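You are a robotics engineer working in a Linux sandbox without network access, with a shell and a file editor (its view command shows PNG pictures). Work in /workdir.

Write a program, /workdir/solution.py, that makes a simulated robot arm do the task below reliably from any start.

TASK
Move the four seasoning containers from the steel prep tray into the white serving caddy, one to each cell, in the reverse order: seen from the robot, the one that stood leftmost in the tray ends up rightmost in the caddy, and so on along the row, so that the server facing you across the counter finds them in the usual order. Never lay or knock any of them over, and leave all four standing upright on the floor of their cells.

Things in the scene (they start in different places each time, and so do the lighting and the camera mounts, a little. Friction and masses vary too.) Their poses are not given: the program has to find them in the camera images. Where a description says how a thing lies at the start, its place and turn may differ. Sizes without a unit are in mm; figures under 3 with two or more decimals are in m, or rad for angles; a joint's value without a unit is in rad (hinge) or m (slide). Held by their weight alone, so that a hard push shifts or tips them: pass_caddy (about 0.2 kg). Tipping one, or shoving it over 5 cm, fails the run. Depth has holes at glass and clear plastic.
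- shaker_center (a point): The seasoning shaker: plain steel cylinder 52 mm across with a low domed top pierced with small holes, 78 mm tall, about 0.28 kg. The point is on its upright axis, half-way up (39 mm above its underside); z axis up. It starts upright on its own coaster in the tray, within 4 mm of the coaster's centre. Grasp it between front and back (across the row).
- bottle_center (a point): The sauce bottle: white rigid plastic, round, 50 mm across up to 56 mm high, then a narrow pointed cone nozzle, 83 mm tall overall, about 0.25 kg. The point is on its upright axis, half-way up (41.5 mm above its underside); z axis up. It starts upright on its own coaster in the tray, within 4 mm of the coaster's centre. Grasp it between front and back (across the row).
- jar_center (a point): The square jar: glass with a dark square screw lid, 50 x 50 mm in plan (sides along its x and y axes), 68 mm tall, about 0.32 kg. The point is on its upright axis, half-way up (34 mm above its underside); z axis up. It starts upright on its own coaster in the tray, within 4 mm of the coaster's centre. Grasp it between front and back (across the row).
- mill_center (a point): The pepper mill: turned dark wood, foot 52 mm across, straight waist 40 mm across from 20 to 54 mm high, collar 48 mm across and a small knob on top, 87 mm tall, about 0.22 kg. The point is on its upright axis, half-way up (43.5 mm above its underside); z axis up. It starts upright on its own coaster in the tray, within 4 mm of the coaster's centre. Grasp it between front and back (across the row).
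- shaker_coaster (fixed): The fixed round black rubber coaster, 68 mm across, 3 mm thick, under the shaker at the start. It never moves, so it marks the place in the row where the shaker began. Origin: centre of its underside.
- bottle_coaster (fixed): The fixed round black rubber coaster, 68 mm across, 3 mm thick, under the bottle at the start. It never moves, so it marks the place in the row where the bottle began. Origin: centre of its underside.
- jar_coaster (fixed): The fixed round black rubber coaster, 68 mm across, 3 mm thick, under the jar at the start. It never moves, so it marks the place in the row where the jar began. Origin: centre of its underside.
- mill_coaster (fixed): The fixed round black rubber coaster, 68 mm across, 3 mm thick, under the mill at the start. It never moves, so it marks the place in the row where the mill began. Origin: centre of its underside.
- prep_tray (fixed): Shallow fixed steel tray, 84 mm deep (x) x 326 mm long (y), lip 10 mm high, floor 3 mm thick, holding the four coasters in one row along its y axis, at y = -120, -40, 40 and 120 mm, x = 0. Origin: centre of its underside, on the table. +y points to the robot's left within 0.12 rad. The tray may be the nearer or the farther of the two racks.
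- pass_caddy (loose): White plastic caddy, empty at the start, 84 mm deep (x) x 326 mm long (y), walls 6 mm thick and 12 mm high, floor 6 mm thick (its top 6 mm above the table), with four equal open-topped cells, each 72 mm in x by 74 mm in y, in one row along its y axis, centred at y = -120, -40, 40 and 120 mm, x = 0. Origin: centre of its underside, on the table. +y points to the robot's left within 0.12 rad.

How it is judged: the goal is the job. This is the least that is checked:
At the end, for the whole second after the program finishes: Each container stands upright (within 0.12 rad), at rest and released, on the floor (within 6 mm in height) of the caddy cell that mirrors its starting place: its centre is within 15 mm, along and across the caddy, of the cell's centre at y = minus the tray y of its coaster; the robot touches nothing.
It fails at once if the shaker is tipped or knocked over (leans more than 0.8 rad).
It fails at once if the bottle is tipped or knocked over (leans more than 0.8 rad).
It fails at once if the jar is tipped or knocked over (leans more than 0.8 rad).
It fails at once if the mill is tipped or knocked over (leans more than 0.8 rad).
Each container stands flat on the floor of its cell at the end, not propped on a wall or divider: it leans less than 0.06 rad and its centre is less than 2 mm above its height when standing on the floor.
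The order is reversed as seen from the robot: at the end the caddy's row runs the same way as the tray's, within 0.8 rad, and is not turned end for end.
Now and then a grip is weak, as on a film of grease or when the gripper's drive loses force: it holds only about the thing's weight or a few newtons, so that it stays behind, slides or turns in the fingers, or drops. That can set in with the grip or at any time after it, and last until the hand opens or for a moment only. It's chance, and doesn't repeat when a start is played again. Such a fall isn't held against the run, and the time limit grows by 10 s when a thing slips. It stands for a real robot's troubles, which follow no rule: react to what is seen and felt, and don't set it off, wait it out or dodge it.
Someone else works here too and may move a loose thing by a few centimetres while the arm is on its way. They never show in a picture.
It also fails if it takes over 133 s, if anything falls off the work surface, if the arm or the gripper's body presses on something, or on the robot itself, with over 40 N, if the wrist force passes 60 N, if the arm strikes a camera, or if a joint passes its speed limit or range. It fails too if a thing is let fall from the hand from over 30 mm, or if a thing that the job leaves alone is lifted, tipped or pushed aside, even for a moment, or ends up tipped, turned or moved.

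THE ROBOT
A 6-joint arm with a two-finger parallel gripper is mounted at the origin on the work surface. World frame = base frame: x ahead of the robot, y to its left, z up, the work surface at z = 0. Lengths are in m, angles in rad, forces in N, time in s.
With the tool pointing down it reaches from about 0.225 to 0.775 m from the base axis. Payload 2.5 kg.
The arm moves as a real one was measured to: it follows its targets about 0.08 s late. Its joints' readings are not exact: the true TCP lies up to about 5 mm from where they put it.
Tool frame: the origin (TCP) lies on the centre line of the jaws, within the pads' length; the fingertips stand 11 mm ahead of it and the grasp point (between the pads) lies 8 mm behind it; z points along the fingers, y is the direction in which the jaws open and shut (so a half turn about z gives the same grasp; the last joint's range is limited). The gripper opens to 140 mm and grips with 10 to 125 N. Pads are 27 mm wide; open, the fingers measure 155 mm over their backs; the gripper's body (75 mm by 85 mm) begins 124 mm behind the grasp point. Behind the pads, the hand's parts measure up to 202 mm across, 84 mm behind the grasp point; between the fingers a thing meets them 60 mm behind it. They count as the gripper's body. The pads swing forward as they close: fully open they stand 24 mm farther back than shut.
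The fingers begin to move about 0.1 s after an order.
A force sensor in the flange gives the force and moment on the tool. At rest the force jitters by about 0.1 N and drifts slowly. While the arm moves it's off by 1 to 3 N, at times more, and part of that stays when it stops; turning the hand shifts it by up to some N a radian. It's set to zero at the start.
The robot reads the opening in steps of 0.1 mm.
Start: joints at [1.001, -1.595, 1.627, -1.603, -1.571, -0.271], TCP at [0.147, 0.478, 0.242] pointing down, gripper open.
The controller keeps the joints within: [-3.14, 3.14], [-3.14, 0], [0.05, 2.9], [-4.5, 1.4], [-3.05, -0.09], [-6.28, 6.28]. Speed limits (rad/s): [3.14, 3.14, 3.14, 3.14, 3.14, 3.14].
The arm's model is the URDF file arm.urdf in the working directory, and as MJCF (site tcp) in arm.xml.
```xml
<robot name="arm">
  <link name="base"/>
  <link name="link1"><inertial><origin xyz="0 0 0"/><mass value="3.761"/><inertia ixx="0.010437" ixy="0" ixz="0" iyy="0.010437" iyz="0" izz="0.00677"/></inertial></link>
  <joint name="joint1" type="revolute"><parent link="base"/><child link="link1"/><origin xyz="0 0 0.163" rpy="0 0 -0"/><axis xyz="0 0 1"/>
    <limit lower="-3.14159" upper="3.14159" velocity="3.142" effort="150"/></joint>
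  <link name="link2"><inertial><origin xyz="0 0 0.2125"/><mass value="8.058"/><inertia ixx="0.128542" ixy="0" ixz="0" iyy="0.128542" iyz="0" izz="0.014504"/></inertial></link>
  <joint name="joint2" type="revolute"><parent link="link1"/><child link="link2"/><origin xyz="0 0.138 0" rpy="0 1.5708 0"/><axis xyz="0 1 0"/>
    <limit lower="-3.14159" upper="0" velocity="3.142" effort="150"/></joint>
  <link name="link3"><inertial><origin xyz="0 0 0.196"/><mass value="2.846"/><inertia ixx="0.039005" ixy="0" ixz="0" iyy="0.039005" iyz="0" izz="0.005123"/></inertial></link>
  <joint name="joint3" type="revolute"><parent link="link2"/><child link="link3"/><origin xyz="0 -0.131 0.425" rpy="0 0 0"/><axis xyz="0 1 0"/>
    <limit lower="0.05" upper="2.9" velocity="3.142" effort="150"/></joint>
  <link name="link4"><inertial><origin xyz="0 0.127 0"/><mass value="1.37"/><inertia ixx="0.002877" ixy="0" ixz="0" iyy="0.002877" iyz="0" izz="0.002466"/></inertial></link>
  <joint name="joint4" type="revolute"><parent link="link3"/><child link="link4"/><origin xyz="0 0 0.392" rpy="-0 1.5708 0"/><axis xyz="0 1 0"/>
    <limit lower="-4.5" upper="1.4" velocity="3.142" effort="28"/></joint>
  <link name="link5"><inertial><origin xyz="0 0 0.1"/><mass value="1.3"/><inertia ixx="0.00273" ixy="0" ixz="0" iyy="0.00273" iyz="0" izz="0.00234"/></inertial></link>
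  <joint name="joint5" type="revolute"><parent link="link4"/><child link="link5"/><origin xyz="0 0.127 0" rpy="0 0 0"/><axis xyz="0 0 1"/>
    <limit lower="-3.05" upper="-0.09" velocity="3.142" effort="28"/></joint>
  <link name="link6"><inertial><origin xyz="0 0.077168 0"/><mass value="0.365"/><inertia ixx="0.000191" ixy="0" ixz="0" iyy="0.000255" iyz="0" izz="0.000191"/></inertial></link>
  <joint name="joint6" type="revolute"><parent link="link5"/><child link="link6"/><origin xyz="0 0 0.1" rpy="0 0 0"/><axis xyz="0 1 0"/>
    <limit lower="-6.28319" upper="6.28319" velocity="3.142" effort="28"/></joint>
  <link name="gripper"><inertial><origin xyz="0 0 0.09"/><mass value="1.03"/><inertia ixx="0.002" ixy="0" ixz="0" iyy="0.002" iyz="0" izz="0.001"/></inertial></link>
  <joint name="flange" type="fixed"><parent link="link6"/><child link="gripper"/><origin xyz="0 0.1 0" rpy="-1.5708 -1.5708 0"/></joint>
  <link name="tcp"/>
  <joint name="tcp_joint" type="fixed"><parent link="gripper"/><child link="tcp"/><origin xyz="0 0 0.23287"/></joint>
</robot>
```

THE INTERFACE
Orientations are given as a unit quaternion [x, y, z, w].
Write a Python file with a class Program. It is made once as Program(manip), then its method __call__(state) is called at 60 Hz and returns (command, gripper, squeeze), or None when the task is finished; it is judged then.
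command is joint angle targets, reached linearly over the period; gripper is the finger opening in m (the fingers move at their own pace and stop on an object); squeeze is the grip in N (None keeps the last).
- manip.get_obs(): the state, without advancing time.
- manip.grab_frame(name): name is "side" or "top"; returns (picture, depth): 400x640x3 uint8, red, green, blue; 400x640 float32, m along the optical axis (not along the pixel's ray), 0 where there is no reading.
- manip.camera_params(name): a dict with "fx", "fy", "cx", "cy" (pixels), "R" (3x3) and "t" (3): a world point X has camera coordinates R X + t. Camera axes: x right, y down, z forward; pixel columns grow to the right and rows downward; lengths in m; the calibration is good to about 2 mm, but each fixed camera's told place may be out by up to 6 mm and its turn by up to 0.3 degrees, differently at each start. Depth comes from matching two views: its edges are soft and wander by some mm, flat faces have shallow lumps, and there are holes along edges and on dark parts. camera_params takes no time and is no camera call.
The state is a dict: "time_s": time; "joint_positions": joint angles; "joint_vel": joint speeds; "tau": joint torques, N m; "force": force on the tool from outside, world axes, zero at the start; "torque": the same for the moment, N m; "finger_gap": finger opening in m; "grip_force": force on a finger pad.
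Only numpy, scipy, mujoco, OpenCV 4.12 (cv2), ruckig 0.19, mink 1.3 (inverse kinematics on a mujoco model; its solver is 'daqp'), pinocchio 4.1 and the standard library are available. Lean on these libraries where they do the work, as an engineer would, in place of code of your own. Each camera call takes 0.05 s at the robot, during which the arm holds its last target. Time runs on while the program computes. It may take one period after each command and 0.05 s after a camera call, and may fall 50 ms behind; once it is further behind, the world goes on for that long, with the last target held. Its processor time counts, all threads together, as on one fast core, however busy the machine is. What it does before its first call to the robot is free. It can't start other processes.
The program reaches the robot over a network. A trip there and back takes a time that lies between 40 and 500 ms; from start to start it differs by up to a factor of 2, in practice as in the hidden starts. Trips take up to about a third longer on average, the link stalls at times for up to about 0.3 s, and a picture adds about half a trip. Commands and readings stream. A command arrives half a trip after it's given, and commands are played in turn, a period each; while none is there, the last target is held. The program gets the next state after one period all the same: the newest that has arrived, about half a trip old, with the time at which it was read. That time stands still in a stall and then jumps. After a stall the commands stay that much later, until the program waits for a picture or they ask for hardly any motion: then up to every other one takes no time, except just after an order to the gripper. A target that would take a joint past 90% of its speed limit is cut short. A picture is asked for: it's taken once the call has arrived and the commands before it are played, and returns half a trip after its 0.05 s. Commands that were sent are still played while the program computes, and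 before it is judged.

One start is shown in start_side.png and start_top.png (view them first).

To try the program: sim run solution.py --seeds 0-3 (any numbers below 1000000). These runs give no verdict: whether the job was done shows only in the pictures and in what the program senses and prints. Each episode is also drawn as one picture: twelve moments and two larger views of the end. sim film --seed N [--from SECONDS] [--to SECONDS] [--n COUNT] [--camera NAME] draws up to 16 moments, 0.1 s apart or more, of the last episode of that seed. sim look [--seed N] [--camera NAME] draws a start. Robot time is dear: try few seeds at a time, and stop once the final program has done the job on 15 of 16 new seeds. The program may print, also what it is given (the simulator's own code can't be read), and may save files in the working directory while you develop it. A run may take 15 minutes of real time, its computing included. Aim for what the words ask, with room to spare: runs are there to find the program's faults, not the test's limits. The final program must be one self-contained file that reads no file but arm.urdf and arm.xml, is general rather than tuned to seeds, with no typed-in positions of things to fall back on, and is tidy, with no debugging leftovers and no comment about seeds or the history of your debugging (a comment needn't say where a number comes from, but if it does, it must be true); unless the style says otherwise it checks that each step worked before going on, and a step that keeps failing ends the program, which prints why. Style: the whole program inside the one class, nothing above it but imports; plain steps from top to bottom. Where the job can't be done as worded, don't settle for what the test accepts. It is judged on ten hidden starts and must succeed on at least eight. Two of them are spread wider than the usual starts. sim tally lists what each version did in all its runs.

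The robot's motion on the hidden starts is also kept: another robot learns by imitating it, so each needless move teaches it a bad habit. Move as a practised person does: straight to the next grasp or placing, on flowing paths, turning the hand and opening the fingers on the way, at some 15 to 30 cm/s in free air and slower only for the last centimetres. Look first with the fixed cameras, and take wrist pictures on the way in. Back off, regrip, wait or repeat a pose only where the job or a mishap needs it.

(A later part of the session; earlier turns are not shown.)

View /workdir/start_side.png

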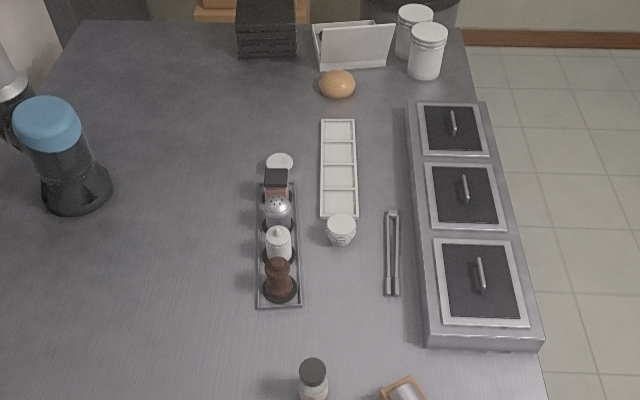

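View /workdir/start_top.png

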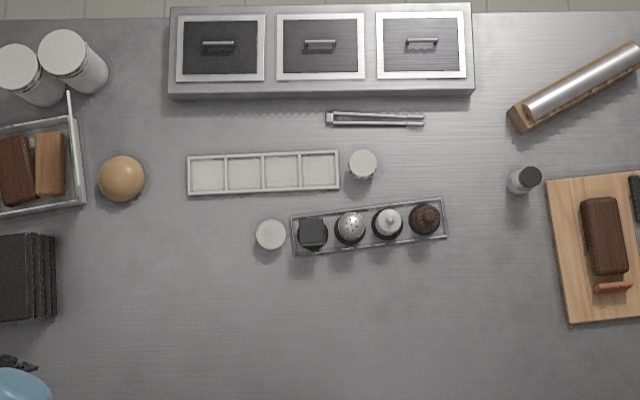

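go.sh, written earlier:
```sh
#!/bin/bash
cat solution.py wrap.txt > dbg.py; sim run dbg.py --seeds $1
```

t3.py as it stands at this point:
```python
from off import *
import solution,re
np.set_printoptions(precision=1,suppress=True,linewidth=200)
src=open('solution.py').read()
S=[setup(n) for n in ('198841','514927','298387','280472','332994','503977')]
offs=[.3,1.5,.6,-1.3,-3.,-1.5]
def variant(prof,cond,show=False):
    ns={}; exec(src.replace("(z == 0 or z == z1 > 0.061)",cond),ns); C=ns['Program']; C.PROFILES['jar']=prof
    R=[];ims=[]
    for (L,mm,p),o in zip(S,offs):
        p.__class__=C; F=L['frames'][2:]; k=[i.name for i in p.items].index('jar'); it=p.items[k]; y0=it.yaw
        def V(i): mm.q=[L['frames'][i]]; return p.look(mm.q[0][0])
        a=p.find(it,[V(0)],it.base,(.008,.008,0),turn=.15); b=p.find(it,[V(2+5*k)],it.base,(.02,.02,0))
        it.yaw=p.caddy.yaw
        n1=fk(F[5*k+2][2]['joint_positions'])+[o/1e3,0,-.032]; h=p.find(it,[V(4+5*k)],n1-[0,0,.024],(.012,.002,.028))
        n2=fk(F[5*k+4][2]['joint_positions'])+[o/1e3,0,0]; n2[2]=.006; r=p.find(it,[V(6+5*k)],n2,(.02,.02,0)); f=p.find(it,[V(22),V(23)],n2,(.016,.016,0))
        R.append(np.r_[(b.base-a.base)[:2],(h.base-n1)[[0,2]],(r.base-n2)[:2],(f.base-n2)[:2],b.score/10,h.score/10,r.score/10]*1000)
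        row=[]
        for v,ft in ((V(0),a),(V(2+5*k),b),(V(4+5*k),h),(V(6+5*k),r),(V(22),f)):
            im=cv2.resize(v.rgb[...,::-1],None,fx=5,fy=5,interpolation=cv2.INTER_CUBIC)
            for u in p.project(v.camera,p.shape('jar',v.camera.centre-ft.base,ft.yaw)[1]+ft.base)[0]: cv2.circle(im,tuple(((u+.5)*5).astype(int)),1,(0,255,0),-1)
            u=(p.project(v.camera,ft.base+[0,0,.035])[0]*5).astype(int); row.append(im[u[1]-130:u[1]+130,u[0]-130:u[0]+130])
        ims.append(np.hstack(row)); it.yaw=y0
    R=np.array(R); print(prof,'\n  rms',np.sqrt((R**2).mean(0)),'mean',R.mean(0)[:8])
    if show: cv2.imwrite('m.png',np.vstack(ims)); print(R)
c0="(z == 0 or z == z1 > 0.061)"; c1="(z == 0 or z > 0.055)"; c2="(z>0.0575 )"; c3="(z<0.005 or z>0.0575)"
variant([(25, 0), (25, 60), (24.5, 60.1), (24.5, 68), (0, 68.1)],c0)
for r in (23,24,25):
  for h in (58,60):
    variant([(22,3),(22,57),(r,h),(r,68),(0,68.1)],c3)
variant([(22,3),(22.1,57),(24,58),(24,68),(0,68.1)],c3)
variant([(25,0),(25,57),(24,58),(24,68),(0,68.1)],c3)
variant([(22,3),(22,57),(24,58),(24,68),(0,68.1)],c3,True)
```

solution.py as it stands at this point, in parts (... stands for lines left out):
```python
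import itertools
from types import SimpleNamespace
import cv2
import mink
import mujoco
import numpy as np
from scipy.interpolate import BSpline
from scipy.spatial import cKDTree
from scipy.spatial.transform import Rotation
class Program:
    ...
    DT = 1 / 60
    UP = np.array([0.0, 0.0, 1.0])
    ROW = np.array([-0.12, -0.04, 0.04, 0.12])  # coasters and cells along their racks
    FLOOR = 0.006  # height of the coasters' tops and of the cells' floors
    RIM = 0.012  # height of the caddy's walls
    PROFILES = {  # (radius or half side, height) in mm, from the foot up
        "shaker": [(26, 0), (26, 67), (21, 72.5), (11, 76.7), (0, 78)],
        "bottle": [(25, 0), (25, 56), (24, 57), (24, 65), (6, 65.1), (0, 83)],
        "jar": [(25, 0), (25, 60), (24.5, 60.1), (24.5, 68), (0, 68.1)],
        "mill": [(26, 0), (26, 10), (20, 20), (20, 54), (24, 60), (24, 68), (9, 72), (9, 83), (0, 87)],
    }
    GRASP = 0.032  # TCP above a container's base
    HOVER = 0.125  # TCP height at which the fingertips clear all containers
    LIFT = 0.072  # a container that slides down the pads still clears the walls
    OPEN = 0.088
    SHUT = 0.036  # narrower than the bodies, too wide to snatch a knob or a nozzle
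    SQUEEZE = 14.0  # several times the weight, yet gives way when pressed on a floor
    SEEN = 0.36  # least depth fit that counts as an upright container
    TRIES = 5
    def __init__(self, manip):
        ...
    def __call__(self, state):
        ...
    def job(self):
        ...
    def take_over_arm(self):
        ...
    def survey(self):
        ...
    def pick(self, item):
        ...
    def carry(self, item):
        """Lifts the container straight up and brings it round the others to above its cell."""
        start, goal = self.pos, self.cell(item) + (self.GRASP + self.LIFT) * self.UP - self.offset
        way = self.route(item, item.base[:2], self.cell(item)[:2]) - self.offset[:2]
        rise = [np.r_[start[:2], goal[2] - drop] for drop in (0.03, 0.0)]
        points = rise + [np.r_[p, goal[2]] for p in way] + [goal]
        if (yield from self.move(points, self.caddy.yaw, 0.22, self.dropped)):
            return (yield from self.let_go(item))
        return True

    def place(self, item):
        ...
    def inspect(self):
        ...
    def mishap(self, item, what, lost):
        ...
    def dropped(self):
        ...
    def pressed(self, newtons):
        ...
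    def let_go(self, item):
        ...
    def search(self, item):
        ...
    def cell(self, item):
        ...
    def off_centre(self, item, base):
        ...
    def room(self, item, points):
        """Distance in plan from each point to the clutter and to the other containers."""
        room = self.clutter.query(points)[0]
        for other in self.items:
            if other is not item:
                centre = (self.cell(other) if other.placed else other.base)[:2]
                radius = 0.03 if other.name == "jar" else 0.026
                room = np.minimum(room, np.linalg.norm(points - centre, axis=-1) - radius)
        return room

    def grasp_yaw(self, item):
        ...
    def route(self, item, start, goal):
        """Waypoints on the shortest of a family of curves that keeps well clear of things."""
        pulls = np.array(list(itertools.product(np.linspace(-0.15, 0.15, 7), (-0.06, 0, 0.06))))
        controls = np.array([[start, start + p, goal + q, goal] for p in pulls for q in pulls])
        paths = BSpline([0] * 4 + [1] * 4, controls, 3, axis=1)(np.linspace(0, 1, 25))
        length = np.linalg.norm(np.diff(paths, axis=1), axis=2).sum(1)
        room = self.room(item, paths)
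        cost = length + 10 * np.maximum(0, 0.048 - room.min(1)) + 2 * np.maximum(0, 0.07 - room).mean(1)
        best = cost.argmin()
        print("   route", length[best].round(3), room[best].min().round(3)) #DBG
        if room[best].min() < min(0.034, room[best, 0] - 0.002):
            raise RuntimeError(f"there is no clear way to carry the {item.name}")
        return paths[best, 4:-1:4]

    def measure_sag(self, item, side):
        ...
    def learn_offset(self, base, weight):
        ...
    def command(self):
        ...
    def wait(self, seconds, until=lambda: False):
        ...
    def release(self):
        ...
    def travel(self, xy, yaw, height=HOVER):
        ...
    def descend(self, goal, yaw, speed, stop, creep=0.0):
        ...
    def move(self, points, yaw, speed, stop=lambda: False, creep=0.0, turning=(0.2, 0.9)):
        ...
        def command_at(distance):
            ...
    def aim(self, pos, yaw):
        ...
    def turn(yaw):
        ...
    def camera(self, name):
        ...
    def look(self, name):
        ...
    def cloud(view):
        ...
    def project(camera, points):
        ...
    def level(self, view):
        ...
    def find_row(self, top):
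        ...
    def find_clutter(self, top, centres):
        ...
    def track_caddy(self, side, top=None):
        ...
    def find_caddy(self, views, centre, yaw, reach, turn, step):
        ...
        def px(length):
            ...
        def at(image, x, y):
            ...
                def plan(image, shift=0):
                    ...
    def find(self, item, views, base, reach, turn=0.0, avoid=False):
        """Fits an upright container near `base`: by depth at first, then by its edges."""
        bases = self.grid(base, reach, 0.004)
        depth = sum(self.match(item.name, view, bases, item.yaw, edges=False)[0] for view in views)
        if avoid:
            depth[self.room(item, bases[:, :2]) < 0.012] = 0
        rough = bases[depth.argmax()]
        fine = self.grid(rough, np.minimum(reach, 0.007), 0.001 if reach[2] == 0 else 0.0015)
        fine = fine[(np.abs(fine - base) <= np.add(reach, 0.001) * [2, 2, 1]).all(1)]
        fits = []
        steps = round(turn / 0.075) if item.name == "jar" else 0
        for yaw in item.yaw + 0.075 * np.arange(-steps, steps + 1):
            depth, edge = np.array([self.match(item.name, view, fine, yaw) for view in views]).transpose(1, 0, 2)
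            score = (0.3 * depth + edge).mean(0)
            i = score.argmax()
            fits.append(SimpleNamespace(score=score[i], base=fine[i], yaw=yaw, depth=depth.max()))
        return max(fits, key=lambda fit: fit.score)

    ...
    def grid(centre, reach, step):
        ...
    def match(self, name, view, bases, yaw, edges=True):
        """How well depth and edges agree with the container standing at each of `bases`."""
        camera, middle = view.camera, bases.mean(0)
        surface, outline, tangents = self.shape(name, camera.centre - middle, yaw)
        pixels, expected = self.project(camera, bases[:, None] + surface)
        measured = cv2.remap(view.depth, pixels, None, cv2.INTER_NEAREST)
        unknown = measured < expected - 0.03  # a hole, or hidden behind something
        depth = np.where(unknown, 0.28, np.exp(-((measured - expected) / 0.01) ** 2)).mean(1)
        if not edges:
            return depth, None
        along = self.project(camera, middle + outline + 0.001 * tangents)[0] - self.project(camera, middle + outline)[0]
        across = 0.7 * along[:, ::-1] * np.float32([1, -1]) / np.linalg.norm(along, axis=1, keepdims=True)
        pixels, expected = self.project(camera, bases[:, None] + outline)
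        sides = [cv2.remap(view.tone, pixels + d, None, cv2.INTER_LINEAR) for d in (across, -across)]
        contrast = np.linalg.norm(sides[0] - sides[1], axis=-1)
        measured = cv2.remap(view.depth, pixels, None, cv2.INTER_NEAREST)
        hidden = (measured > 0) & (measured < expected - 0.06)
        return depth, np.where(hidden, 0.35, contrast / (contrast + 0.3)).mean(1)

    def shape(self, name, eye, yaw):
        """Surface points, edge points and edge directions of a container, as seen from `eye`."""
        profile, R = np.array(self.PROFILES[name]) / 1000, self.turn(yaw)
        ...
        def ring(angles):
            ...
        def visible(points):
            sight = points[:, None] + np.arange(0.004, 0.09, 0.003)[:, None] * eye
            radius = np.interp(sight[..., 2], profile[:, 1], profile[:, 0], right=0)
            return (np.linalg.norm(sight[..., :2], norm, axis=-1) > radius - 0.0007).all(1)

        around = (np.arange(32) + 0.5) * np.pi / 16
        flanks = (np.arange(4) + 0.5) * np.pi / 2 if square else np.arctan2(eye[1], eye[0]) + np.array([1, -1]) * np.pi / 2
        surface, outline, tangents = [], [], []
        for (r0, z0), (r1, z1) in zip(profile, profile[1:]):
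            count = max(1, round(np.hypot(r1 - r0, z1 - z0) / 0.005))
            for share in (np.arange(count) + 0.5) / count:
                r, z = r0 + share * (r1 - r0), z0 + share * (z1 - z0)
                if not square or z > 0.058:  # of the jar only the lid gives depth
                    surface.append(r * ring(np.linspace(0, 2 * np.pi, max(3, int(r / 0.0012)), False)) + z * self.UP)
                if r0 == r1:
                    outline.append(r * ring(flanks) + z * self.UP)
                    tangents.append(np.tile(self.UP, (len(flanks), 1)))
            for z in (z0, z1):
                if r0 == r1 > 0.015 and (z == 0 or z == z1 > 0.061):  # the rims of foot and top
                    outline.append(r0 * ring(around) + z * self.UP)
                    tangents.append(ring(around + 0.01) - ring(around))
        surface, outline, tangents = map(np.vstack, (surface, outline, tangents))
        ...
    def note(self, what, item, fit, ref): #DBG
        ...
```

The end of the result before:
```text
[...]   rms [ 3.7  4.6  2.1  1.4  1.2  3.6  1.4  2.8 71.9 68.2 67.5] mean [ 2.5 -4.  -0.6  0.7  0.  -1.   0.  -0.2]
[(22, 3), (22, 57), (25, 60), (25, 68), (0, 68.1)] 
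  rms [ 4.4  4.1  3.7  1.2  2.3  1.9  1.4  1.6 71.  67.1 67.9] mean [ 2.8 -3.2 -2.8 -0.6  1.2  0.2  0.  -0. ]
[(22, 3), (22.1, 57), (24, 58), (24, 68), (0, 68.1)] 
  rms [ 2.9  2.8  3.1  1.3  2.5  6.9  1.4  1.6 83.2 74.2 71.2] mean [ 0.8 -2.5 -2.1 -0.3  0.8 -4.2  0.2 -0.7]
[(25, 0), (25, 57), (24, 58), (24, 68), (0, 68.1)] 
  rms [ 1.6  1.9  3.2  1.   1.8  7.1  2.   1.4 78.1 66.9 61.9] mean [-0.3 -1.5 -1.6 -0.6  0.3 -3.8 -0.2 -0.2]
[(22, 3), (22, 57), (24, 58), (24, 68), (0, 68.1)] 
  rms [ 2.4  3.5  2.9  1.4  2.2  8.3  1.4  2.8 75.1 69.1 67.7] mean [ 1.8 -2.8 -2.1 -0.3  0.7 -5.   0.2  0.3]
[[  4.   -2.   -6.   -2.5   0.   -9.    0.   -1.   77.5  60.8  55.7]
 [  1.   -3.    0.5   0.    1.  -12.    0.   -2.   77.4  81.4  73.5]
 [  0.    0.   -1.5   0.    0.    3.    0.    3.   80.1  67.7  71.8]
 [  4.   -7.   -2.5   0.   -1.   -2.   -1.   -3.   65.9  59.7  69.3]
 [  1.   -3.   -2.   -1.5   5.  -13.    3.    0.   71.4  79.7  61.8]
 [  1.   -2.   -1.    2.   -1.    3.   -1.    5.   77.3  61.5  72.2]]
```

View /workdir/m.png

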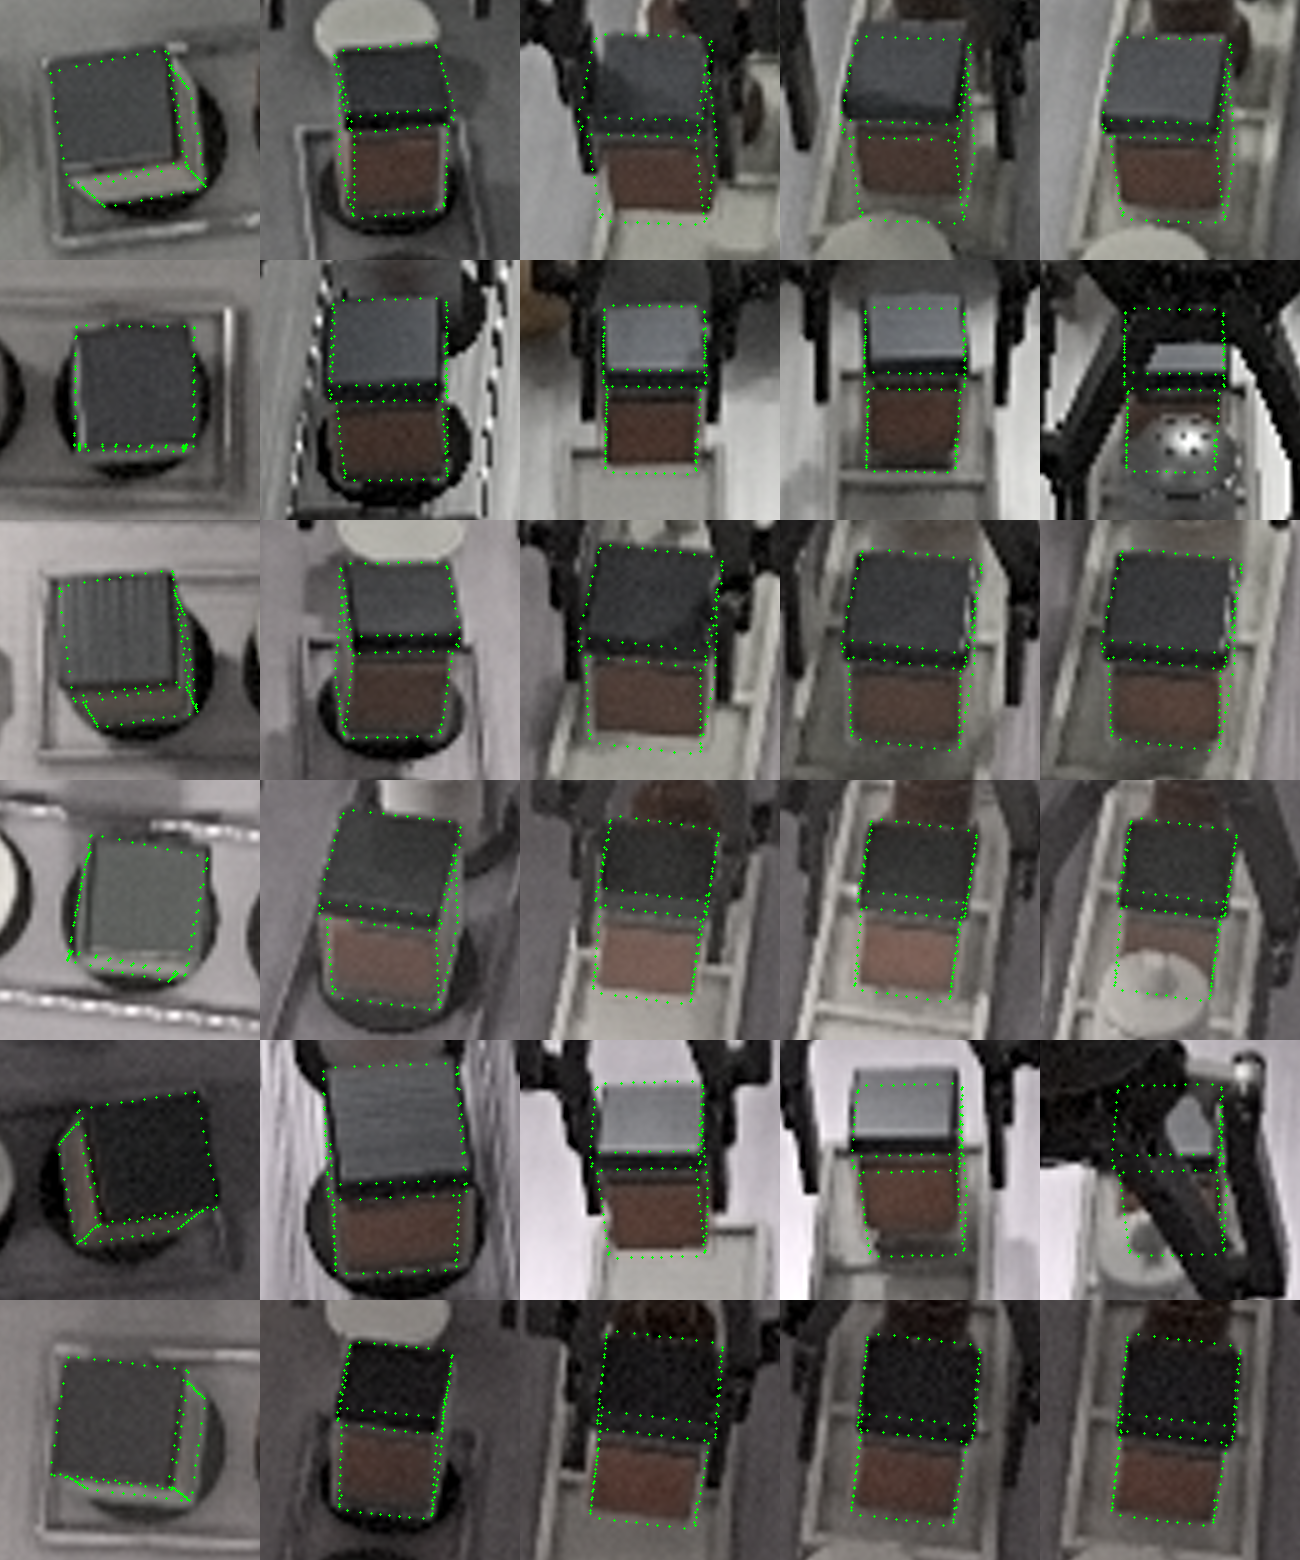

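```bash
cd /workdir; cat > t4.py <<'E'
exec(open('t3.py').read().split('c0=')[0])
base=src
def mk(holes,signed,w=0.3):
    s=base
    if holes:
        s=s.replace("if not square or z > 0.058:","if True:").replace('''** 2)).mean(1)
        if not edges''','''** 2))
        if name=="jar":
            glass=surface[:,2]<0.056
            depth[:,glass]=np.where(measured==0,1.0,0.28*unknown)[:,glass]
        depth=depth.mean(1)
        if not edges''')
    if signed:
        s=s.replace("        contrast = np.linalg.norm(sides[0] - sides[1], axis=-1)\n",'''        contrast = np.linalg.norm(sides[0] - sides[1], axis=-1)
        if name=="jar":
            lid=self.project(camera, middle+0.064*self.UP)[0]
            sg=np.sign(((self.project(camera, middle + outline)[0]-lid)*across).sum(1))
            sg[(outline[:,2]>.067)&(outline[:,:2]@(camera.centre-middle)[:2]>0.018*np.linalg.norm((camera.centre-middle)[:2]))&(camera.centre[1]<-.5)]*=-1
            d=(sides[0]-sides[1]).sum(-1)*sg
            contrast=np.where((d<0)&(outline[:,2]>.057),contrast*%g,contrast)
'''%signed)
    return s.replace("0.3 * depth + edge","%g * depth + edge"%w)
c0="(z == 0 or z == z1 > 0.061)"; c3="(z<0.005 or z>0.0575)"
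for holes,signed,w in ((1,0,.3),(1,0,.6),(0,.2,.3),(1,.2,.3),(1,.2,.6)):
  src=mk(holes,signed,w); print('---',holes,signed,w)
  variant([(25, 0), (25, 60), (24.5, 60.1), (24.5, 68), (0, 68.1)],c0)
  variant([(25,0),(25,57),(24,58),(24,68),(0,68.1)],c3)
  variant([(25,0),(25.01,57),(24,58),(24,68),(0,68.1)],c3)
  variant([(25,0),(25.01,57),(23.5,60),(23.5,68),(0,68.1)],c3)
E
OMP_NUM_THREADS=1 python3 t4.py
```

```text
--- 1 0 0.3
[(25, 0), (25, 60), (24.5, 60.1), (24.5, 68), (0, 68.1)] 
  rms [ 1.6  1.1  4.   2.2  1.2  2.7  3.2  4.3 80.  65.8 68.4] mean [-0.5 -0.5 -3.1 -0.4  0.3  1.  -1.   2.2]
[(25, 0), (25, 57), (24, 58), (24, 68), (0, 68.1)] 
  rms [ 1.7  1.8  3.6  1.6  1.4  2.6  3.   2.  81.3 67.7 70.6] mean [-0.2 -1.2 -2.3 -0.2  0.   0.7 -1.2  0.8]
[(25, 0), (25.01, 57), (24, 58), (24, 68), (0, 68.1)] 
  rms [ 1.9  1.9  3.2  1.6  1.6  1.6  1.6  1.9 86.1 74.9 80.9] mean [ 0.2 -1.3 -2.3 -0.7  0.3  0.2 -0.3 -0.2]
[(25, 0), (25.01, 57), (23.5, 60), (23.5, 68), (0, 68.1)] 
  rms [ 2.7  3.6  3.2  2.5  2.2  2.3  2.5  2.2 85.2 73.9 78.9] mean [ 0.  -3.2 -2.2 -1.9  0.2 -1.2 -0.3 -1.3]
--- 1 0 0.6
[(25, 0), (25, 60), (24.5, 60.1), (24.5, 68), (0, 68.1)] 
  rms [  1.8   1.4   4.    2.3   2.3   3.1   3.2   2.6 101.9  85.4  87.8] mean [-0.7 -0.8 -3.6 -0.2 -0.5  1.3 -0.5  1.3]
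[(25, 0), (25, 57), (24, 58), (24, 68), (0, 68.1)] 
  rms [  1.6   1.5   3.4   1.6   1.4   2.5   3.1   1.9 103.6  87.7  90.8] mean [-0.3 -0.3 -2.6 -0.2  0.   0.8 -0.5  0.8]
[(25, 0), (25.01, 57), (24, 58), (24, 68), (0, 68.1)] 
  rms [  1.9   1.9   3.1   1.6   1.8   1.7   2.    2.  107.9  94.7 100.5] mean [ 0.  -1.2 -2.1 -0.7  0.2  0.5  0.3  0.2]
[(25, 0), (25.01, 57), (23.5, 60), (23.5, 68), (0, 68.1)] 
  rms [  2.2   3.1   3.2   1.8   2.2   2.3   2.6   1.6 107.   93.4  98.6] mean [ 0.  -2.7 -2.2 -1.4  0.2 -1.2 -0.5 -0.8]
--- 0 0.2 0.3
[(25, 0), (25, 60), (24.5, 60.1), (24.5, 68), (0, 68.1)] 
  rms [ 1.1  1.6  2.2  2.   2.2  2.2  2.   4.4 73.4 58.2 57.9] mean [ 0.8  0.  -1.5 -1.3  0.8 -0.8 -0.3  1.7]
[(25, 0), (25, 57), (24, 58), (24, 68), (0, 68.1)] 
  rms [ 1.6  1.5  2.4  1.7  1.4  6.9  1.9  2.  75.9 59.9 59.1] mean [-0.2 -1.  -1.6 -1.3  0.7 -4.7 -0.3 -1. ]
[(25, 0), (25.01, 57), (24, 58), (24, 68), (0, 68.1)] 
  rms [ 1.8  4.7  3.1  1.4  1.4  8.6  1.4  1.8 79.5 60.4 65.8] mean [-0.2 -2.7 -2.1 -1.1  0.3 -6.2  0.2 -0.8]
[(25, 0), (25.01, 57), (23.5, 60), (23.5, 68), (0, 68.1)] 
  rms [ 1.6  5.1  5.9  2.1 13.2  2.6  1.8  2.1 76.4 59.6 63.6] mean [ 0.  -3.2 -0.2 -1.8  7.  -1.7 -0.3 -1.2]
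--- 1 0.2 0.3
[(25, 0), (25, 60), (24.5, 60.1), (24.5, 68), (0, 68.1)] 
  rms [ 1.3  0.8  4.1  2.5  1.2  4.4  2.3  1.3 77.8 59.2 65.7] mean [ 0.   0.3 -2.8 -1.4  0.2  1.  -0.5 -0. ]
[(25, 0), (25, 57), (24, 58), (24, 68), (0, 68.1)] 
  rms [ 1.6  1.4  3.6  1.1  1.2  2.3  2.1  1.8 79.2 60.5 68.1] mean [-0.7 -0.7 -2.3 -0.9  0.  -0.5 -0.7  0.3]
[(25, 0), (25.01, 57), (24, 58), (24, 68), (0, 68.1)] 
  rms [ 2.   1.3  3.2  1.6  1.1  2.1  1.4  1.6 82.2 61.  76.3] mean [ 0.  -1.  -2.3 -1.2  0.2 -0.7  0.2 -0.3]
[(25, 0), (25.01, 57), (23.5, 60), (23.5, 68), (0, 68.1)] 
  rms [ 2.2  1.5  3.2  2.8  1.8  2.6  1.8  2.2 81.  61.1 74. ] mean [ 0.3 -1.3 -2.2 -2.4  0.7 -1.3 -0.3 -1.3]
--- 1 0.2 0.6
[(25, 0), (25, 60), (24.5, 60.1), (24.5, 68), (0, 68.1)] 
  rms [ 1.6  1.3  4.   2.3  1.2  4.5  2.   1.7 99.7 78.7 85. ] mean [-0.8 -0.3 -3.1 -1.2  0.2  1.3 -0.3  0.7]
[(25, 0), (25, 57), (24, 58), (24, 68), (0, 68.1)] 
  rms [  1.6   1.5   3.4   1.1   1.4   2.9   2.1   1.7 101.4  80.5  88. ] mean [-0.7 -0.5 -2.6 -0.9  0.   0.3 -0.5  0.2]
[(25, 0), (25.01, 57), (24, 58), (24, 68), (0, 68.1)] 
  rms [  2.2   1.1   3.2   1.1   1.1   1.5   1.4   2.  104.   80.8  95.7] mean [-0.7 -0.8 -2.3 -0.9  0.2 -0.3  0.   0.2]
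[(25, 0), (25.01, 57), (23.5, 60), (23.5, 68), (0, 68.1)] 
  rms [  2.4   1.4   3.2   2.7   1.8   2.3   2.    1.9 102.6  80.6  93.3] mean [ 0.2 -1.2 -2.4 -2.2  0.7 -1.2 -0.5 -1.2]
```

```bash
cd /workdir; python3 - <<'E'
s=open('solution.py').read()
def rep(a,b):
    global s
    assert s.count(a)==1,a
    s=s.replace(a,b)
rep('[(25, 0), (25, 60), (24.5, 60.1), (24.5, 68), (0, 68.1)]','[(25, 0), (25, 57), (24, 58), (24, 68), (0, 68.1)]')
rep('''    GRASP = 0.032''','''    RIMS = {"shaker": (0, 67), "bottle": (0, 65), "jar": (58, 68), "mill": (0, 68)}  # mm, crisp edges
    GLASS = 0.0575  # the jar is glass up to here
    GRASP = 0.032''')
rep('''** 2)).mean(1)
        if not edges''','''** 2))
        if name == "jar":  # the lid should give depth and the glass none
            glass = surface[:, 2] < self.GLASS
            depth = depth[:, ~glass] * (0.3 + 0.8 * (measured[:, glass] == 0).mean(1, keepdims=True))
        depth = depth.mean(1)
        if not edges''')
rep('''                if not square or z > 0.058:  # of the jar only the lid gives depth
                    surface.append''','''                surface.append''')
rep('''                if r0 == r1:
''','''                if r0 == r1 and not (square and z < self.GLASS):
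''')
rep('''            for z in (z0, z1):
                if r0 == r1 > 0.015 and (z == 0 or z == z1 > 0.061):  # the rims of foot and top
                    outline.append(r0 * ring(around) + z * self.UP)
                    tangents.append(ring(around + 0.01) - ring(around))
''','''        for z in np.array(self.RIMS[name]) / 1000:
            outline.append(np.interp(z, profile[:, 1], profile[:, 0]) * ring(around) + z * self.UP)
            tangents.append(ring(around + 0.01) - ring(around))
''')
rep('''        way = self.route(item, item.base[:2], self.cell(item)[:2]) - self.offset[:2]
        rise = [np.r_[start[:2], goal[2] - drop] for drop in (0.03, 0.0)]
        points = rise + [np.r_[p, goal[2]] for p in way] + [goal]
''','''        way = self.route(item, item.base[:2], self.cell(item)[:2])
        if way is None:  # hemmed in: over the tops
            level, way = goal[2] + 0.05, [goal[:2]]
        else:
            level, way = goal[2], way - self.offset[:2]
        points = [np.r_[start[:2], level - 0.03]] + [np.r_[p, level] for p in (start[:2], *way)] + [goal]
''')
rep('''that keeps well clear of things."""''','''that keeps clear of things, or None."""''')
rep("np.linspace(-0.15, 0.15, 7), (-0.06, 0, 0.06)","(-0.18, -0.11, -0.05, 0, 0.05, 0.11, 0.18), (-0.14, -0.06, 0, 0.06, 0.14)")
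rep('''        controls = np.array([[start, start + p, goal + q, goal] for p in pulls for q in pulls])
''','''        pulls = pulls[pulls @ (goal - start) > -0.005], -pulls[pulls @ (goal - start) > -0.005]
        controls = np.array([[start, start + p, goal + q, goal] for p, q in itertools.product(*pulls)])
''')
rep('''        pulls = pulls[pulls @ (goal - start) > -0.005], -pulls[pulls @ (goal - start) > -0.005]
        controls = np.array([[start, start + p, goal + q, goal] for p, q in itertools.product(*pulls)])
''','''        controls = np.array([[start, start + p, goal + q, goal] for p, q in itertools.product(pulls, pulls)])
''')
rep('''        if room[best].min() < min(0.034, room[best, 0] - 0.002):
            raise RuntimeError(f"there is no clear way to carry the {item.name}")
        return paths[best, 4:-1:4]''','''        return paths[best, 4:-1:2] if room[best].min() > 0.036 else None''')
rep("room = self.clutter.query(points)[0]","room = self.clutter.query(points, distance_upper_bound=0.07)[0]")
open('solution.py','w').write(s)
E
OMP_NUM_THREADS=1 python3 off.py | grep -E "jar|route|^0"; ./go.sh 8-13
```

```text
== 198841 0.42468762397766113 [('bottle', np.float64(0.1), np.float64(0.1)), ('shaker', np.float64(0.1), np.float64(0.1)), ('mill', np.float64(0.1), np.float64(0.1)), ('jar', np.float64(0.1), np.float64(0.1))] 9739
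   route 0.338 0.048
   route 0.216 0.053
   route 0.179 0.05
 28.6 hover jar [ 2. -2.  0.] d 0.56 s 0.82 yaw 0.10 off 0.3
   route 0.284 0.054
 28.6 held jar [-6.   1.5 -1. ] d 0.55 s 0.63 yaw -0.02 off 0.3
 28.6 rel jar [0.6 1.8 0.4] d 0.48 s 0.72 yaw -0.02 off -0.2
0.014566898345947266 0.024752140045166016 0.059191226959228516 0.009842872619628906
 29.7 final jar [1. 2. 0.] d 0.60 s 0.57 yaw -0.02 off -0.1
== 514927 0.41040635108947754 [('jar', np.float64(0.08), np.float64(0.08)), ('shaker', np.float64(0.0), np.float64(0.0)), ('mill', np.float64(0.0), np.float64(0.0)), ('bottle', np.float64(0.0), np.float64(0.0))] 9902
  8.6 hover jar [-4. -1.  0.] d 0.60 s 0.82 yaw 0.08 off 0.0
   route 0.331 0.052
  8.6 held jar [ 3.  -1.5  0. ] d 0.61 s 0.86 yaw 0.03 off 0.0
  8.6 rel jar [ 2.9 -1.3  2.1] d 0.55 s 0.78 yaw 0.03 off 1.5
   route 0.196 0.05
   route 0.143 0.054
   route 0.259 0.054
0.016022443771362305 0.028424739837646484 0.05912470817565918 0.010864496231079102
 29.4 final jar [-1. -2.  0.] d 0.70 s 0.64 yaw 0.03 off 1.4
== 298387 0.3749377727508545 [('shaker', np.float64(0.02), np.float64(0.02)), ('mill', np.float64(0.02), np.float64(0.02)), ('bottle', np.float64(0.02), np.float64(0.02)), ('jar', np.float64(0.1), np.float64(0.1))] 10670
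   route 0.3 0.051
   route 0.176 0.049
   route 0.169 0.048
 28.6 hover jar [ 0. -1.  0.] d 0.72 s 0.89 yaw 0.10 off 0.6
   route 0.298 0.05
 28.6 held jar [-2.5  1.5  0. ] d 0.56 s 0.68 yaw -0.08 off 0.6
 28.6 rel jar [-0.6  2.5  1.5] d 0.62 s 0.74 yaw -0.08 off 0.4
0.01695871353149414 0.03151988983154297 0.08583760261535645 0.012207269668579102
 29.8 final jar [5. 2. 0.] d 0.57 s 0.54 yaw -0.08 off 0.3
== 280472 0.5919773578643799 [('mill', np.float64(-0.12), np.float64(-0.12)), ('jar', np.float64(-0.04), np.float64(-0.04)), ('bottle', np.float64(-0.12), np.float64(-0.12)), ('shaker', np.float64(-0.12), np.float64(-0.12))] 10163
   route 0.448 0.033
 17.2 hover jar [0. 0. 0.] d 0.64 s 0.79 yaw -0.04 off -0.3
   route 0.301 0.049
 17.2 held jar [-4.  -1.5 -1.5] d 0.60 s 0.60 yaw -0.08 off -0.3
 17.2 rel jar [-1.  -2.6  1.7] d 0.55 s 0.73 yaw -0.08 off -1.1
   route 0.17 0.048
   route 0.163 0.054
0.016409873962402344 0.03761696815490723 0.08115959167480469 0.015405416488647461
 31.1 final jar [ 1. -2.  0.] d 0.62 s 0.75 yaw -0.08 off -2.2
== 332994 0.5648674964904785 [('jar', np.float64(0.21), np.float64(0.21)), ('bottle', np.float64(0.06), np.float64(0.06)), ('shaker', np.float64(0.06), np.float64(0.06)), ('mill', np.float64(0.06), np.float64(0.06))] 9297
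 10.0 hover jar [ 2. -2.  0.] d 0.62 s 0.76 yaw 0.21 off 0.0
   route 0.482 0.046
 10.0 held jar [-5.   0.  -1.5] d 0.55 s 0.83 yaw 0.05 off 0.0
 10.0 rel jar [-4.6 -2.   1. ] d 0.25 s 0.52 yaw 0.05 off -2.5
   route 0.324 0.048
   route 0.183 0.054
   route 0.138 0.054
0.018381357192993164 0.02365255355834961 0.08564138412475586 0.01389932632446289
 31.0 final jar [ 6. -1.  0.] d 0.47 s 0.66 yaw 0.05 off -3.4
== 503977 0.5688204765319824 [('shaker', np.float64(-0.03), np.float64(-0.03)), ('bottle', np.float64(-0.03), np.float64(-0.03)), ('mill', np.float64(-0.03), np.float64(-0.03)), ('jar', np.float64(-0.11), np.float64(-0.11))] 9894
   route 0.373 0.043
   route 0.22 0.054
   route 0.117 0.05
 28.6 hover jar [ 0. -1.  0.] d 0.66 s 0.86 yaw -0.11 off -2.1
   route 0.218 0.054
 28.6 held jar [-0.5  1.5  2. ] d 0.53 s 0.59 yaw -0.04 off -2.1
 28.6 rel jar [-0.1  1.8  1.8] d 0.46 s 0.74 yaw -0.04 off -2.1
0.01510930061340332 0.02194380760192871 0.061864614486694336 0.011922359466552734
 29.7 final jar [1. 0. 0.] d 0.45 s 0.56 yaw -0.04 off -2.1
seed 8: ran (33.36 s, 0.61 s of it while the program computed)
  peaks (forces smoothed over 0.04 s; joint_speed as a share of its limit): {'wrist_N': 21.73, 'joint_speed': 0.32}
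  printed:
    LOG 669939
      3.7 hover shaker [0. 1. 0.] d 0.67 s 0.65 yaw 0.07 off 0.0
       caddy 1 0.72 [0. 0.] -0.0
       route 0.132 0.052
       caddy 1 0.68 [0. 0.] -0.0
      6.4 held shaker [-11.    0.   -2.5] d 0.56 s 0.51 yaw -0.03 off 0.0
       contact -1.6 sag 2.5
      8.2 released shaker [ 2. -1.  0.] d 0.65 s 0.60 yaw -0.03 off -5.5
      9.7 hover bottle [0. 0. 0.] d 0.65 s 0.78 yaw 0.07 off -4.5
       caddy 1 0.69 [0. 0.] -0.0
       route 0.186 0.05
       caddy 1 0.57 [0. 0.] -0.0
     12.7 held bottle [-1.   1.5 -5.5] d 0.58 s 0.54 yaw -0.03 off -4.5
       contact -2.2 sag 5.5
     14.7 released bottle [ 2. -1.  0.] d 0.68 s 0.55 yaw -0.03 off -4.7
     16.6 hover jar [-1. -1.  0.] d 0.46 s 0.60 yaw 0.14 off -4.1
       caddy 1 0.65 [0. 0.] -0.0
       route 0.324 0.051
       caddy 1 0.4 [0. 0.] -0.0
     20.3 held jar [ 0.   1.5 -2.5] d 0.55 s 0.63 yaw -0.03 off -4.1
       contact -2.3 sag 2.5
     22.2 released jar [ 1. -1.  0.] d 0.49 s 0.72 yaw -0.03 off -4.1
     24.5 hover mill [0. 2. 0.] d 0.66 s 0.66 yaw 0.07 off -3.9
       caddy 1 0.61 [0. 0.] -0.0
       route 0.49 0.048
       caddy 1 0.29 [0. 0.] -0.0
     28.8 held mill [-1.   1.5 -1.5] d 0.60 s 0.66 yaw -0.03 off -3.9
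       contact -2.4 sag 1.5
     30.7 released mill [-1.  0.  0.] d 0.72 s 0.76 yaw -0.03 off -4.0
       caddy 2 0.48 [0. 0.] -0.0
     31.9 final shaker [ 4. -2.  0.] d 0.58 s 0.44 yaw -0.03 off -4.2
     31.9 final bottle [ 1. -1.  0.] d 0.57 s 0.54 yaw -0.03 off -4.2
     31.9 final jar [1. 1. 0.] d 0.63 s 0.76 yaw -0.03 off -4.2
     31.9 final mill [-1.  1.  0.] d 0.71 s 0.59 yaw -0.03 off -4.2
    All four containers stand in their cells.
seed 9: ran (31.19 s, 0.64 s of it while the program computed)
  peaks (forces smoothed over 0.04 s; joint_speed as a share of its limit): {'wrist_N': 37.74, 'joint_speed': 0.33}
  printed:
    LOG 218691
      3.8 hover shaker [2. 2. 0.] d 0.79 s 0.63 yaw 0.08 off 0.0
       caddy 1 0.57 [0. 0.] -0.0
       route 0.199 0.048
       caddy 1 0.53 [0. 0.] -0.0
      6.7 held shaker [ 1.  -1.5 -1. ] d 0.54 s 0.61 yaw 0.10 off 0.0
       contact -1.1 sag 1.0
      8.4 released shaker [0. 1. 0.] d 0.71 s 0.76 yaw 0.10 off 0.5
      9.9 hover jar [ 0. -2.  0.] d 0.54 s 0.76 yaw 0.23 off 0.5
       caddy 1 0.47 [0. 0.] -0.0
       route 0.15 0.054
       caddy 2 0.4 [0. 0.] -0.0
     12.8 held jar [ 0.5 -1.5  0. ] d 0.62 s 0.62 yaw 0.10 off 0.5
       contact -1.1 sag 0.0
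     14.4 released jar [-1. -2.  0.] d 0.78 s 0.82 yaw 0.10 off 0.6
     16.0 hover mill [0. 0. 0.] d 0.69 s 0.56 yaw 0.08 off 0.3
       caddy 1 0.51 [0. 0.] -0.0
       route 0.261 0.05
       caddy 1 0.43 [ 0.2 -2. ] -0.0
     19.3 held mill [1.5 1.5 1.5] d 0.64 s 0.60 yaw 0.10 off 0.3
       contact -1.6 sag 0.0
     20.9 released mill [0. 1. 0.] d 0.63 s 0.67 yaw 0.10 off 0.5
     22.9 hover bottle [0. 3. 0.] d 0.64 s 0.61 yaw 0.08 off 0.5
       caddy 1 0.52 [ 0.2 -2. ] -0.0
       route 0.406 0.048
       caddy 1 0.29 [ 0.2 -2. ] -0.0
     26.8 held bottle [-0.5  1.5 -1.5] d 0.58 s 0.60 yaw 0.10 off 0.5
       contact -1.4 sag 1.5
     28.5 released bottle [1. 0. 0.] d 0.66 s 0.55 yaw 0.10 off 0.5
       caddy 2 0.51 [0. 0.] -0.0
     29.7 final shaker [ 0. -2.  0.] d 0.44 s 0.53 yaw 0.10 off 0.6
     29.7 final jar [ 0. -2.  0.] d 0.41 s 0.61 yaw 0.10 off 0.6
     29.7 final mill [-1.  0.  0.] d 0.63 s 0.68 yaw 0.10 off 0.6
     29.7 final bottle [ 1. -2.  0.] d 0.68 s 0.48 yaw 0.10 off 0.6
    All four containers stand in their cells.
seed 10: ran (31.54 s, 1.24 s of it while the program computed)
  peaks (forces smoothed over 0.04 s; joint_speed as a share of its limit): {'wrist_N': 20.37, 'joint_speed': 0.33}
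  printed:
    LOG 588097
      4.1 hover mill [1. 0. 0.] d 0.64 s 0.42 yaw -0.09 off 0.0
       caddy 1 0.72 [0. 0.] -0.0
       route 0.22 0.051
       caddy 1 0.66 [0. 0.] -0.0
      7.2 held mill [-1.5  0.  -2.5] d 0.60 s 0.62 yaw 0.08 off 0.0
       contact 0.7 sag 2.5
      8.8 released mill [1. 0. 0.] d 0.64 s 0.70 yaw 0.08 off -0.7
     10.4 hover bottle [0. 1. 0.] d 0.72 s 0.74 yaw -0.09 off -0.2
       caddy 1 0.72 [0. 0.] -0.0
       route 0.149 0.054
       caddy 1 0.58 [0. 0.] -0.0
     13.1 held bottle [-5.   0.  -1.5] d 0.61 s 0.68 yaw 0.08 off -0.2
       contact -1.4 sag 1.5
     14.8 released bottle [-3. -1.  0.] d 0.59 s 0.58 yaw 0.08 off -1.2
     16.4 hover shaker [1. 1. 0.] d 0.63 s 0.53 yaw -0.09 off -2.1
       caddy 1 0.66 [0. 0.] -0.0
       route 0.246 0.047
       caddy 1 0.48 [0. 0.] -0.0
     19.5 held shaker [-3.5  1.5 -2.5] d 0.63 s 0.52 yaw 0.08 off -2.1
       contact -1.8 sag 2.5
     21.4 released shaker [-2.  1.  0.] d 0.64 s 0.56 yaw 0.08 off -2.5
     23.3 hover jar [ 0. -2.  0.] d 0.71 s 0.70 yaw -0.17 off -2.9
       caddy 1 0.63 [0. 0.] -0.0
       route 0.393 0.052
       caddy 2 0.4 [0. 0.] -0.0
     27.2 held jar [-4.5  1.5  0. ] d 0.51 s 0.46 yaw 0.08 off -2.9
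       contact -1.8 sag 0.0
     28.9 released jar [1. 2. 0.] d 0.65 s 0.62 yaw 0.08 off -3.4
       caddy 2 0.47 [0. 0.] -0.0
     30.1 final mill [ 1. -1.  0.] d 0.56 s 0.60 yaw 0.08 off -3.2
     30.1 final bottle [-3. -1.  0.] d 0.52 s 0.45 yaw 0.08 off -3.2
     30.1 final shaker [-1. -1.  0.] d 0.59 s 0.52 yaw 0.08 off -3.2
     30.1 final jar [-2.  1.  0.] d 0.69 s 0.51 yaw 0.08 off -3.2
    All four containers stand in their cells.
seed 11: ran (34.46 s, 0.81 s of it while the program computed)
  peaks (forces smoothed over 0.04 s; joint_speed as a share of its limit): {'wrist_N': 18.89, 'joint_speed': 0.31}
  printed:
    LOG 182633
      3.8 hover mill [0. 1. 0.] d 0.62 s 0.52 yaw -0.10 off 0.0
       caddy 1 0.64 [0. 0.] -0.0
       route 0.417 0.042
    The mill stayed behind (5.8 s).
      6.7 hover mill [ 0. -2.  0.] d 0.64 s 0.57 yaw -0.10 off 0.0
       caddy 1 0.64 [0. 0.] -0.0
       route 0.418 0.042
       caddy 1 0.67 [0. 0.] -0.0
     10.6 held mill [-2.5  1.5 -3. ] d 0.61 s 0.67 yaw -0.08 off 0.0
       contact -2.0 sag 3.0
     12.5 released mill [ 1. -2.  0.] d 0.67 s 0.74 yaw -0.08 off -1.3
     14.5 hover shaker [0. 4. 0.] d 0.76 s 0.63 yaw -0.10 off -0.7
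       caddy 1 0.65 [0. 0.] -0.0
       route 0.289 0.044
       caddy 1 0.59 [0. 0.] -0.0
     17.8 held shaker [-5.  -1.5 -1.5] d 0.53 s 0.57 yaw -0.08 off -0.7
       contact -1.4 sag 1.5
     19.5 released shaker [ 0. -1.  0.] d 0.62 s 0.54 yaw -0.08 off -1.7
     21.1 hover jar [ 0. -1.  0.] d 0.59 s 0.70 yaw -0.18 off -1.7
       caddy 1 0.63 [0. 0.] -0.0
       route 0.147 0.054
       caddy 1 0.46 [0. 0.] -0.0
     23.9 held jar [-3.   0.  -9.5] d 0.55 s 0.57 yaw -0.08 off -1.7
       contact 5.2 sag 9.5
     25.7 released jar [-1. -2.  0.] d 0.49 s 0.71 yaw -0.08 off -2.1
     27.1 hover bottle [ 1. -1.  0.] d 0.65 s 0.66 yaw -0.10 off -2.3
       caddy 1 0.59 [0. 0.] -0.0
       route 0.179 0.05
       caddy 1 0.26 [-0.2 -2. ] -0.0
     30.0 held bottle [-3.   1.5 -2.5] d 0.61 s 0.64 yaw -0.08 off -2.3
       contact -1.8 sag 2.5
     31.9 released bottle [-3.  1.  0.] d 0.63 s 0.53 yaw -0.08 off -2.6
       caddy 2 0.39 [0. 0.] -0.0
     33.0 final mill [ 2. -3.  0.] d 0.59 s 0.66 yaw -0.08 off -3.1
     33.0 final shaker [-1. -3.  0.] d 0.53 s 0.53 yaw -0.08 off -3.1
     33.0 final jar [-1. -2.  0.] d 0.41 s 0.55 yaw -0.08 off -3.1
     33.0 final bottle [-1.  0.  0.] d 0.65 s 0.51 yaw -0.08 off -3.1
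    All four containers stand in their cells.
seed 12: ran (33.67 s, 0.61 s of it while the program computed)
  peaks (forces smoothed over 0.04 s; joint_speed as a share of its limit): {'wrist_N': 35.5, 'joint_speed': 0.31}
  printed:
    LOG 422347
      3.2 hover bottle [0. 0. 0.] d 0.57 s 0.80 yaw 0.05 off 0.0
       caddy 1 0.56 [ 0. -0.] -0.0
       route 0.154 0.051
       caddy 1 0.57 [ 0. -0.] -0.0
      5.9 held bottle [-7.   1.5 -1. ] d 0.56 s 0.73 yaw 0.09 off 0.0
       contact -5.0 sag 1.0
      7.9 released bottle [-3.  1.  0.] d 0.48 s 0.53 yaw 0.09 off -3.5
      9.5 hover shaker [-1.  3.  0.] d 0.68 s 0.72 yaw 0.05 off -5.0
       caddy 1 0.59 [ 0. -0.] -0.0
       route 0.26 0.051
       caddy 1 0.53 [ 0. -0.] -0.0
     12.7 held shaker [-1.   1.5  1.5] d 0.52 s 0.53 yaw 0.09 off -5.0
       contact -2.1 sag 0.0
     14.6 released shaker [-1.  2.  0.] d 0.68 s 0.59 yaw 0.09 off -5.2
     16.5 hover jar [-3. -3.  0.] d 0.46 s 0.67 yaw -0.10 off -5.5
       caddy 1 0.53 [ 0. -0.] -0.0
       route 0.402 0.049
       caddy 2 0.35 [ 0. -0.] -0.0
     20.5 held jar [-2.5  1.5 -1.5] d 0.60 s 0.66 yaw 0.09 off -5.5
       contact -1.2 sag 1.5
     22.2 released jar [0. 1. 0.] d 0.50 s 0.77 yaw 0.09 off -5.8
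     24.7 hover mill [-2.  5.  0.] d 0.51 s 0.70 yaw 0.05 off -5.8
       caddy 1 0.49 [ 0. -0.] -0.0
       route 0.573 0.05
       caddy 2 0.37 [2.  0.1] -0.02
     29.4 held mill [1.5 1.5 4.5] d 0.50 s 0.58 yaw 0.09 off -5.8
       contact -1.3 sag 0.0
     31.0 released mill [-1.  4.  0.] d 0.61 s 0.77 yaw 0.09 off -5.7
       caddy 2 0.43 [ 0. -0.] -0.0
     32.2 final bottle [-4.  0.  0.] d 0.32 s 0.52 yaw 0.09 off -5.8
     32.2 final shaker [ 5. -3.  0.] d 0.49 s 0.45 yaw 0.09 off -5.8
     32.2 final jar [-1.  3.  0.] d 0.56 s 0.73 yaw 0.09 off -5.8
     32.2 final mill [-1.  4.  0.] d 0.61 s 0.66 yaw 0.09 off -5.8
    All four containers stand in their cells.
seed 13: ran (35.5 s, 0.46 s of it while the program computed)
  peaks (forces smoothed over 0.04 s; joint_speed as a share of its limit): {'wrist_N': 36.56, 'joint_speed': 0.34}
  printed:
    LOG 227581
      3.3 hover shaker [0. 0. 0.] d 0.71 s 0.88 yaw -0.05 off 0.0
       caddy 1 0.57 [0. 0.] -0.0
       route 0.274 0.052
       caddy 1 0.54 [0. 0.] -0.0
      6.6 held shaker [-2.5  0.  -2.5] d 0.61 s 0.74 yaw -0.05 off 0.0
       contact -3.7 sag 2.5
      8.8 released shaker [ 2. -1.  0.] d 0.60 s 0.74 yaw -0.05 off -1.3
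     10.6 hover mill [0. 0. 0.] d 0.58 s 0.67 yaw -0.05 off -0.2
       caddy 1 0.57 [0. 0.] -0.0
       route 0.196 0.053
    The mill stayed behind (12.7 s).
     13.6 hover mill [4. 2. 0.] d 0.57 s 0.66 yaw -0.05 off -0.2
       caddy 1 0.57 [0. 0.] -0.0
       route 0.194 0.052
       caddy 1 0.48 [0.1 2. ] -0.0
     16.6 held mill [-1.5  1.5 -1. ] d 0.61 s 0.83 yaw -0.05 off -0.2
       contact -2.4 sag 1.0
     18.4 released mill [1. 0. 0.] d 0.65 s 0.81 yaw -0.05 off -0.5
     20.0 hover bottle [1. 2. 0.] d 0.61 s 0.80 yaw -0.05 off -0.3
       caddy 1 0.51 [0. 0.] -0.0
       route 0.246 0.049
       caddy 1 0.39 [0.1 2. ] -0.0
     23.5 held bottle [-2.5  0.  -1.5] d 0.62 s 0.78 yaw -0.05 off -0.3
       contact -2.2 sag 1.5
     25.3 released bottle [ 0. -1.  0.] d 0.68 s 0.68 yaw -0.05 off -0.6
     27.2 hover jar [-3. -2.  0.] d 0.64 s 0.81 yaw 0.03 off -0.6
       caddy 1 0.46 [0. 0.] -0.0
       route 0.37 0.054
       caddy 2 0.32 [0. 0.] -0.0
     31.0 held jar [-3.   1.5 -2.5] d 0.60 s 0.81 yaw -0.05 off -0.6
       contact -2.0 sag 2.5
     32.9 released jar [1. 0. 0.] d 0.54 s 0.78 yaw -0.05 off -0.8
       caddy 2 0.41 [0. 0.] -0.0
     34.1 final shaker [ 2. -2.  0.] d 0.57 s 0.54 yaw -0.05 off -0.7
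     34.1 final mill [ 1. -1.  0.] d 0.59 s 0.64 yaw -0.05 off -0.7
     34.1 final bottle [ 0. -1.  0.] d 0.44 s 0.55 yaw -0.05 off -0.7
     34.1 final jar [-2.  0.  0.] d 0.57 s 0.57 yaw -0.05 off -0.7
    All four containers stand in their cells.
seed 8 drawn, picture: /workdir/pics/film_23_8.png
seed 9 drawn, picture: /workdir/pics/film_23_9.png
seed 10 drawn, picture: /workdir/pics/film_23_10.png
seed 11 drawn, picture: /workdir/pics/film_23_11.png
seed 12 drawn, picture: /workdir/pics/film_23_12.png
seed 13 drawn, picture: /workdir/pics/film_23_13.png
6 run
```

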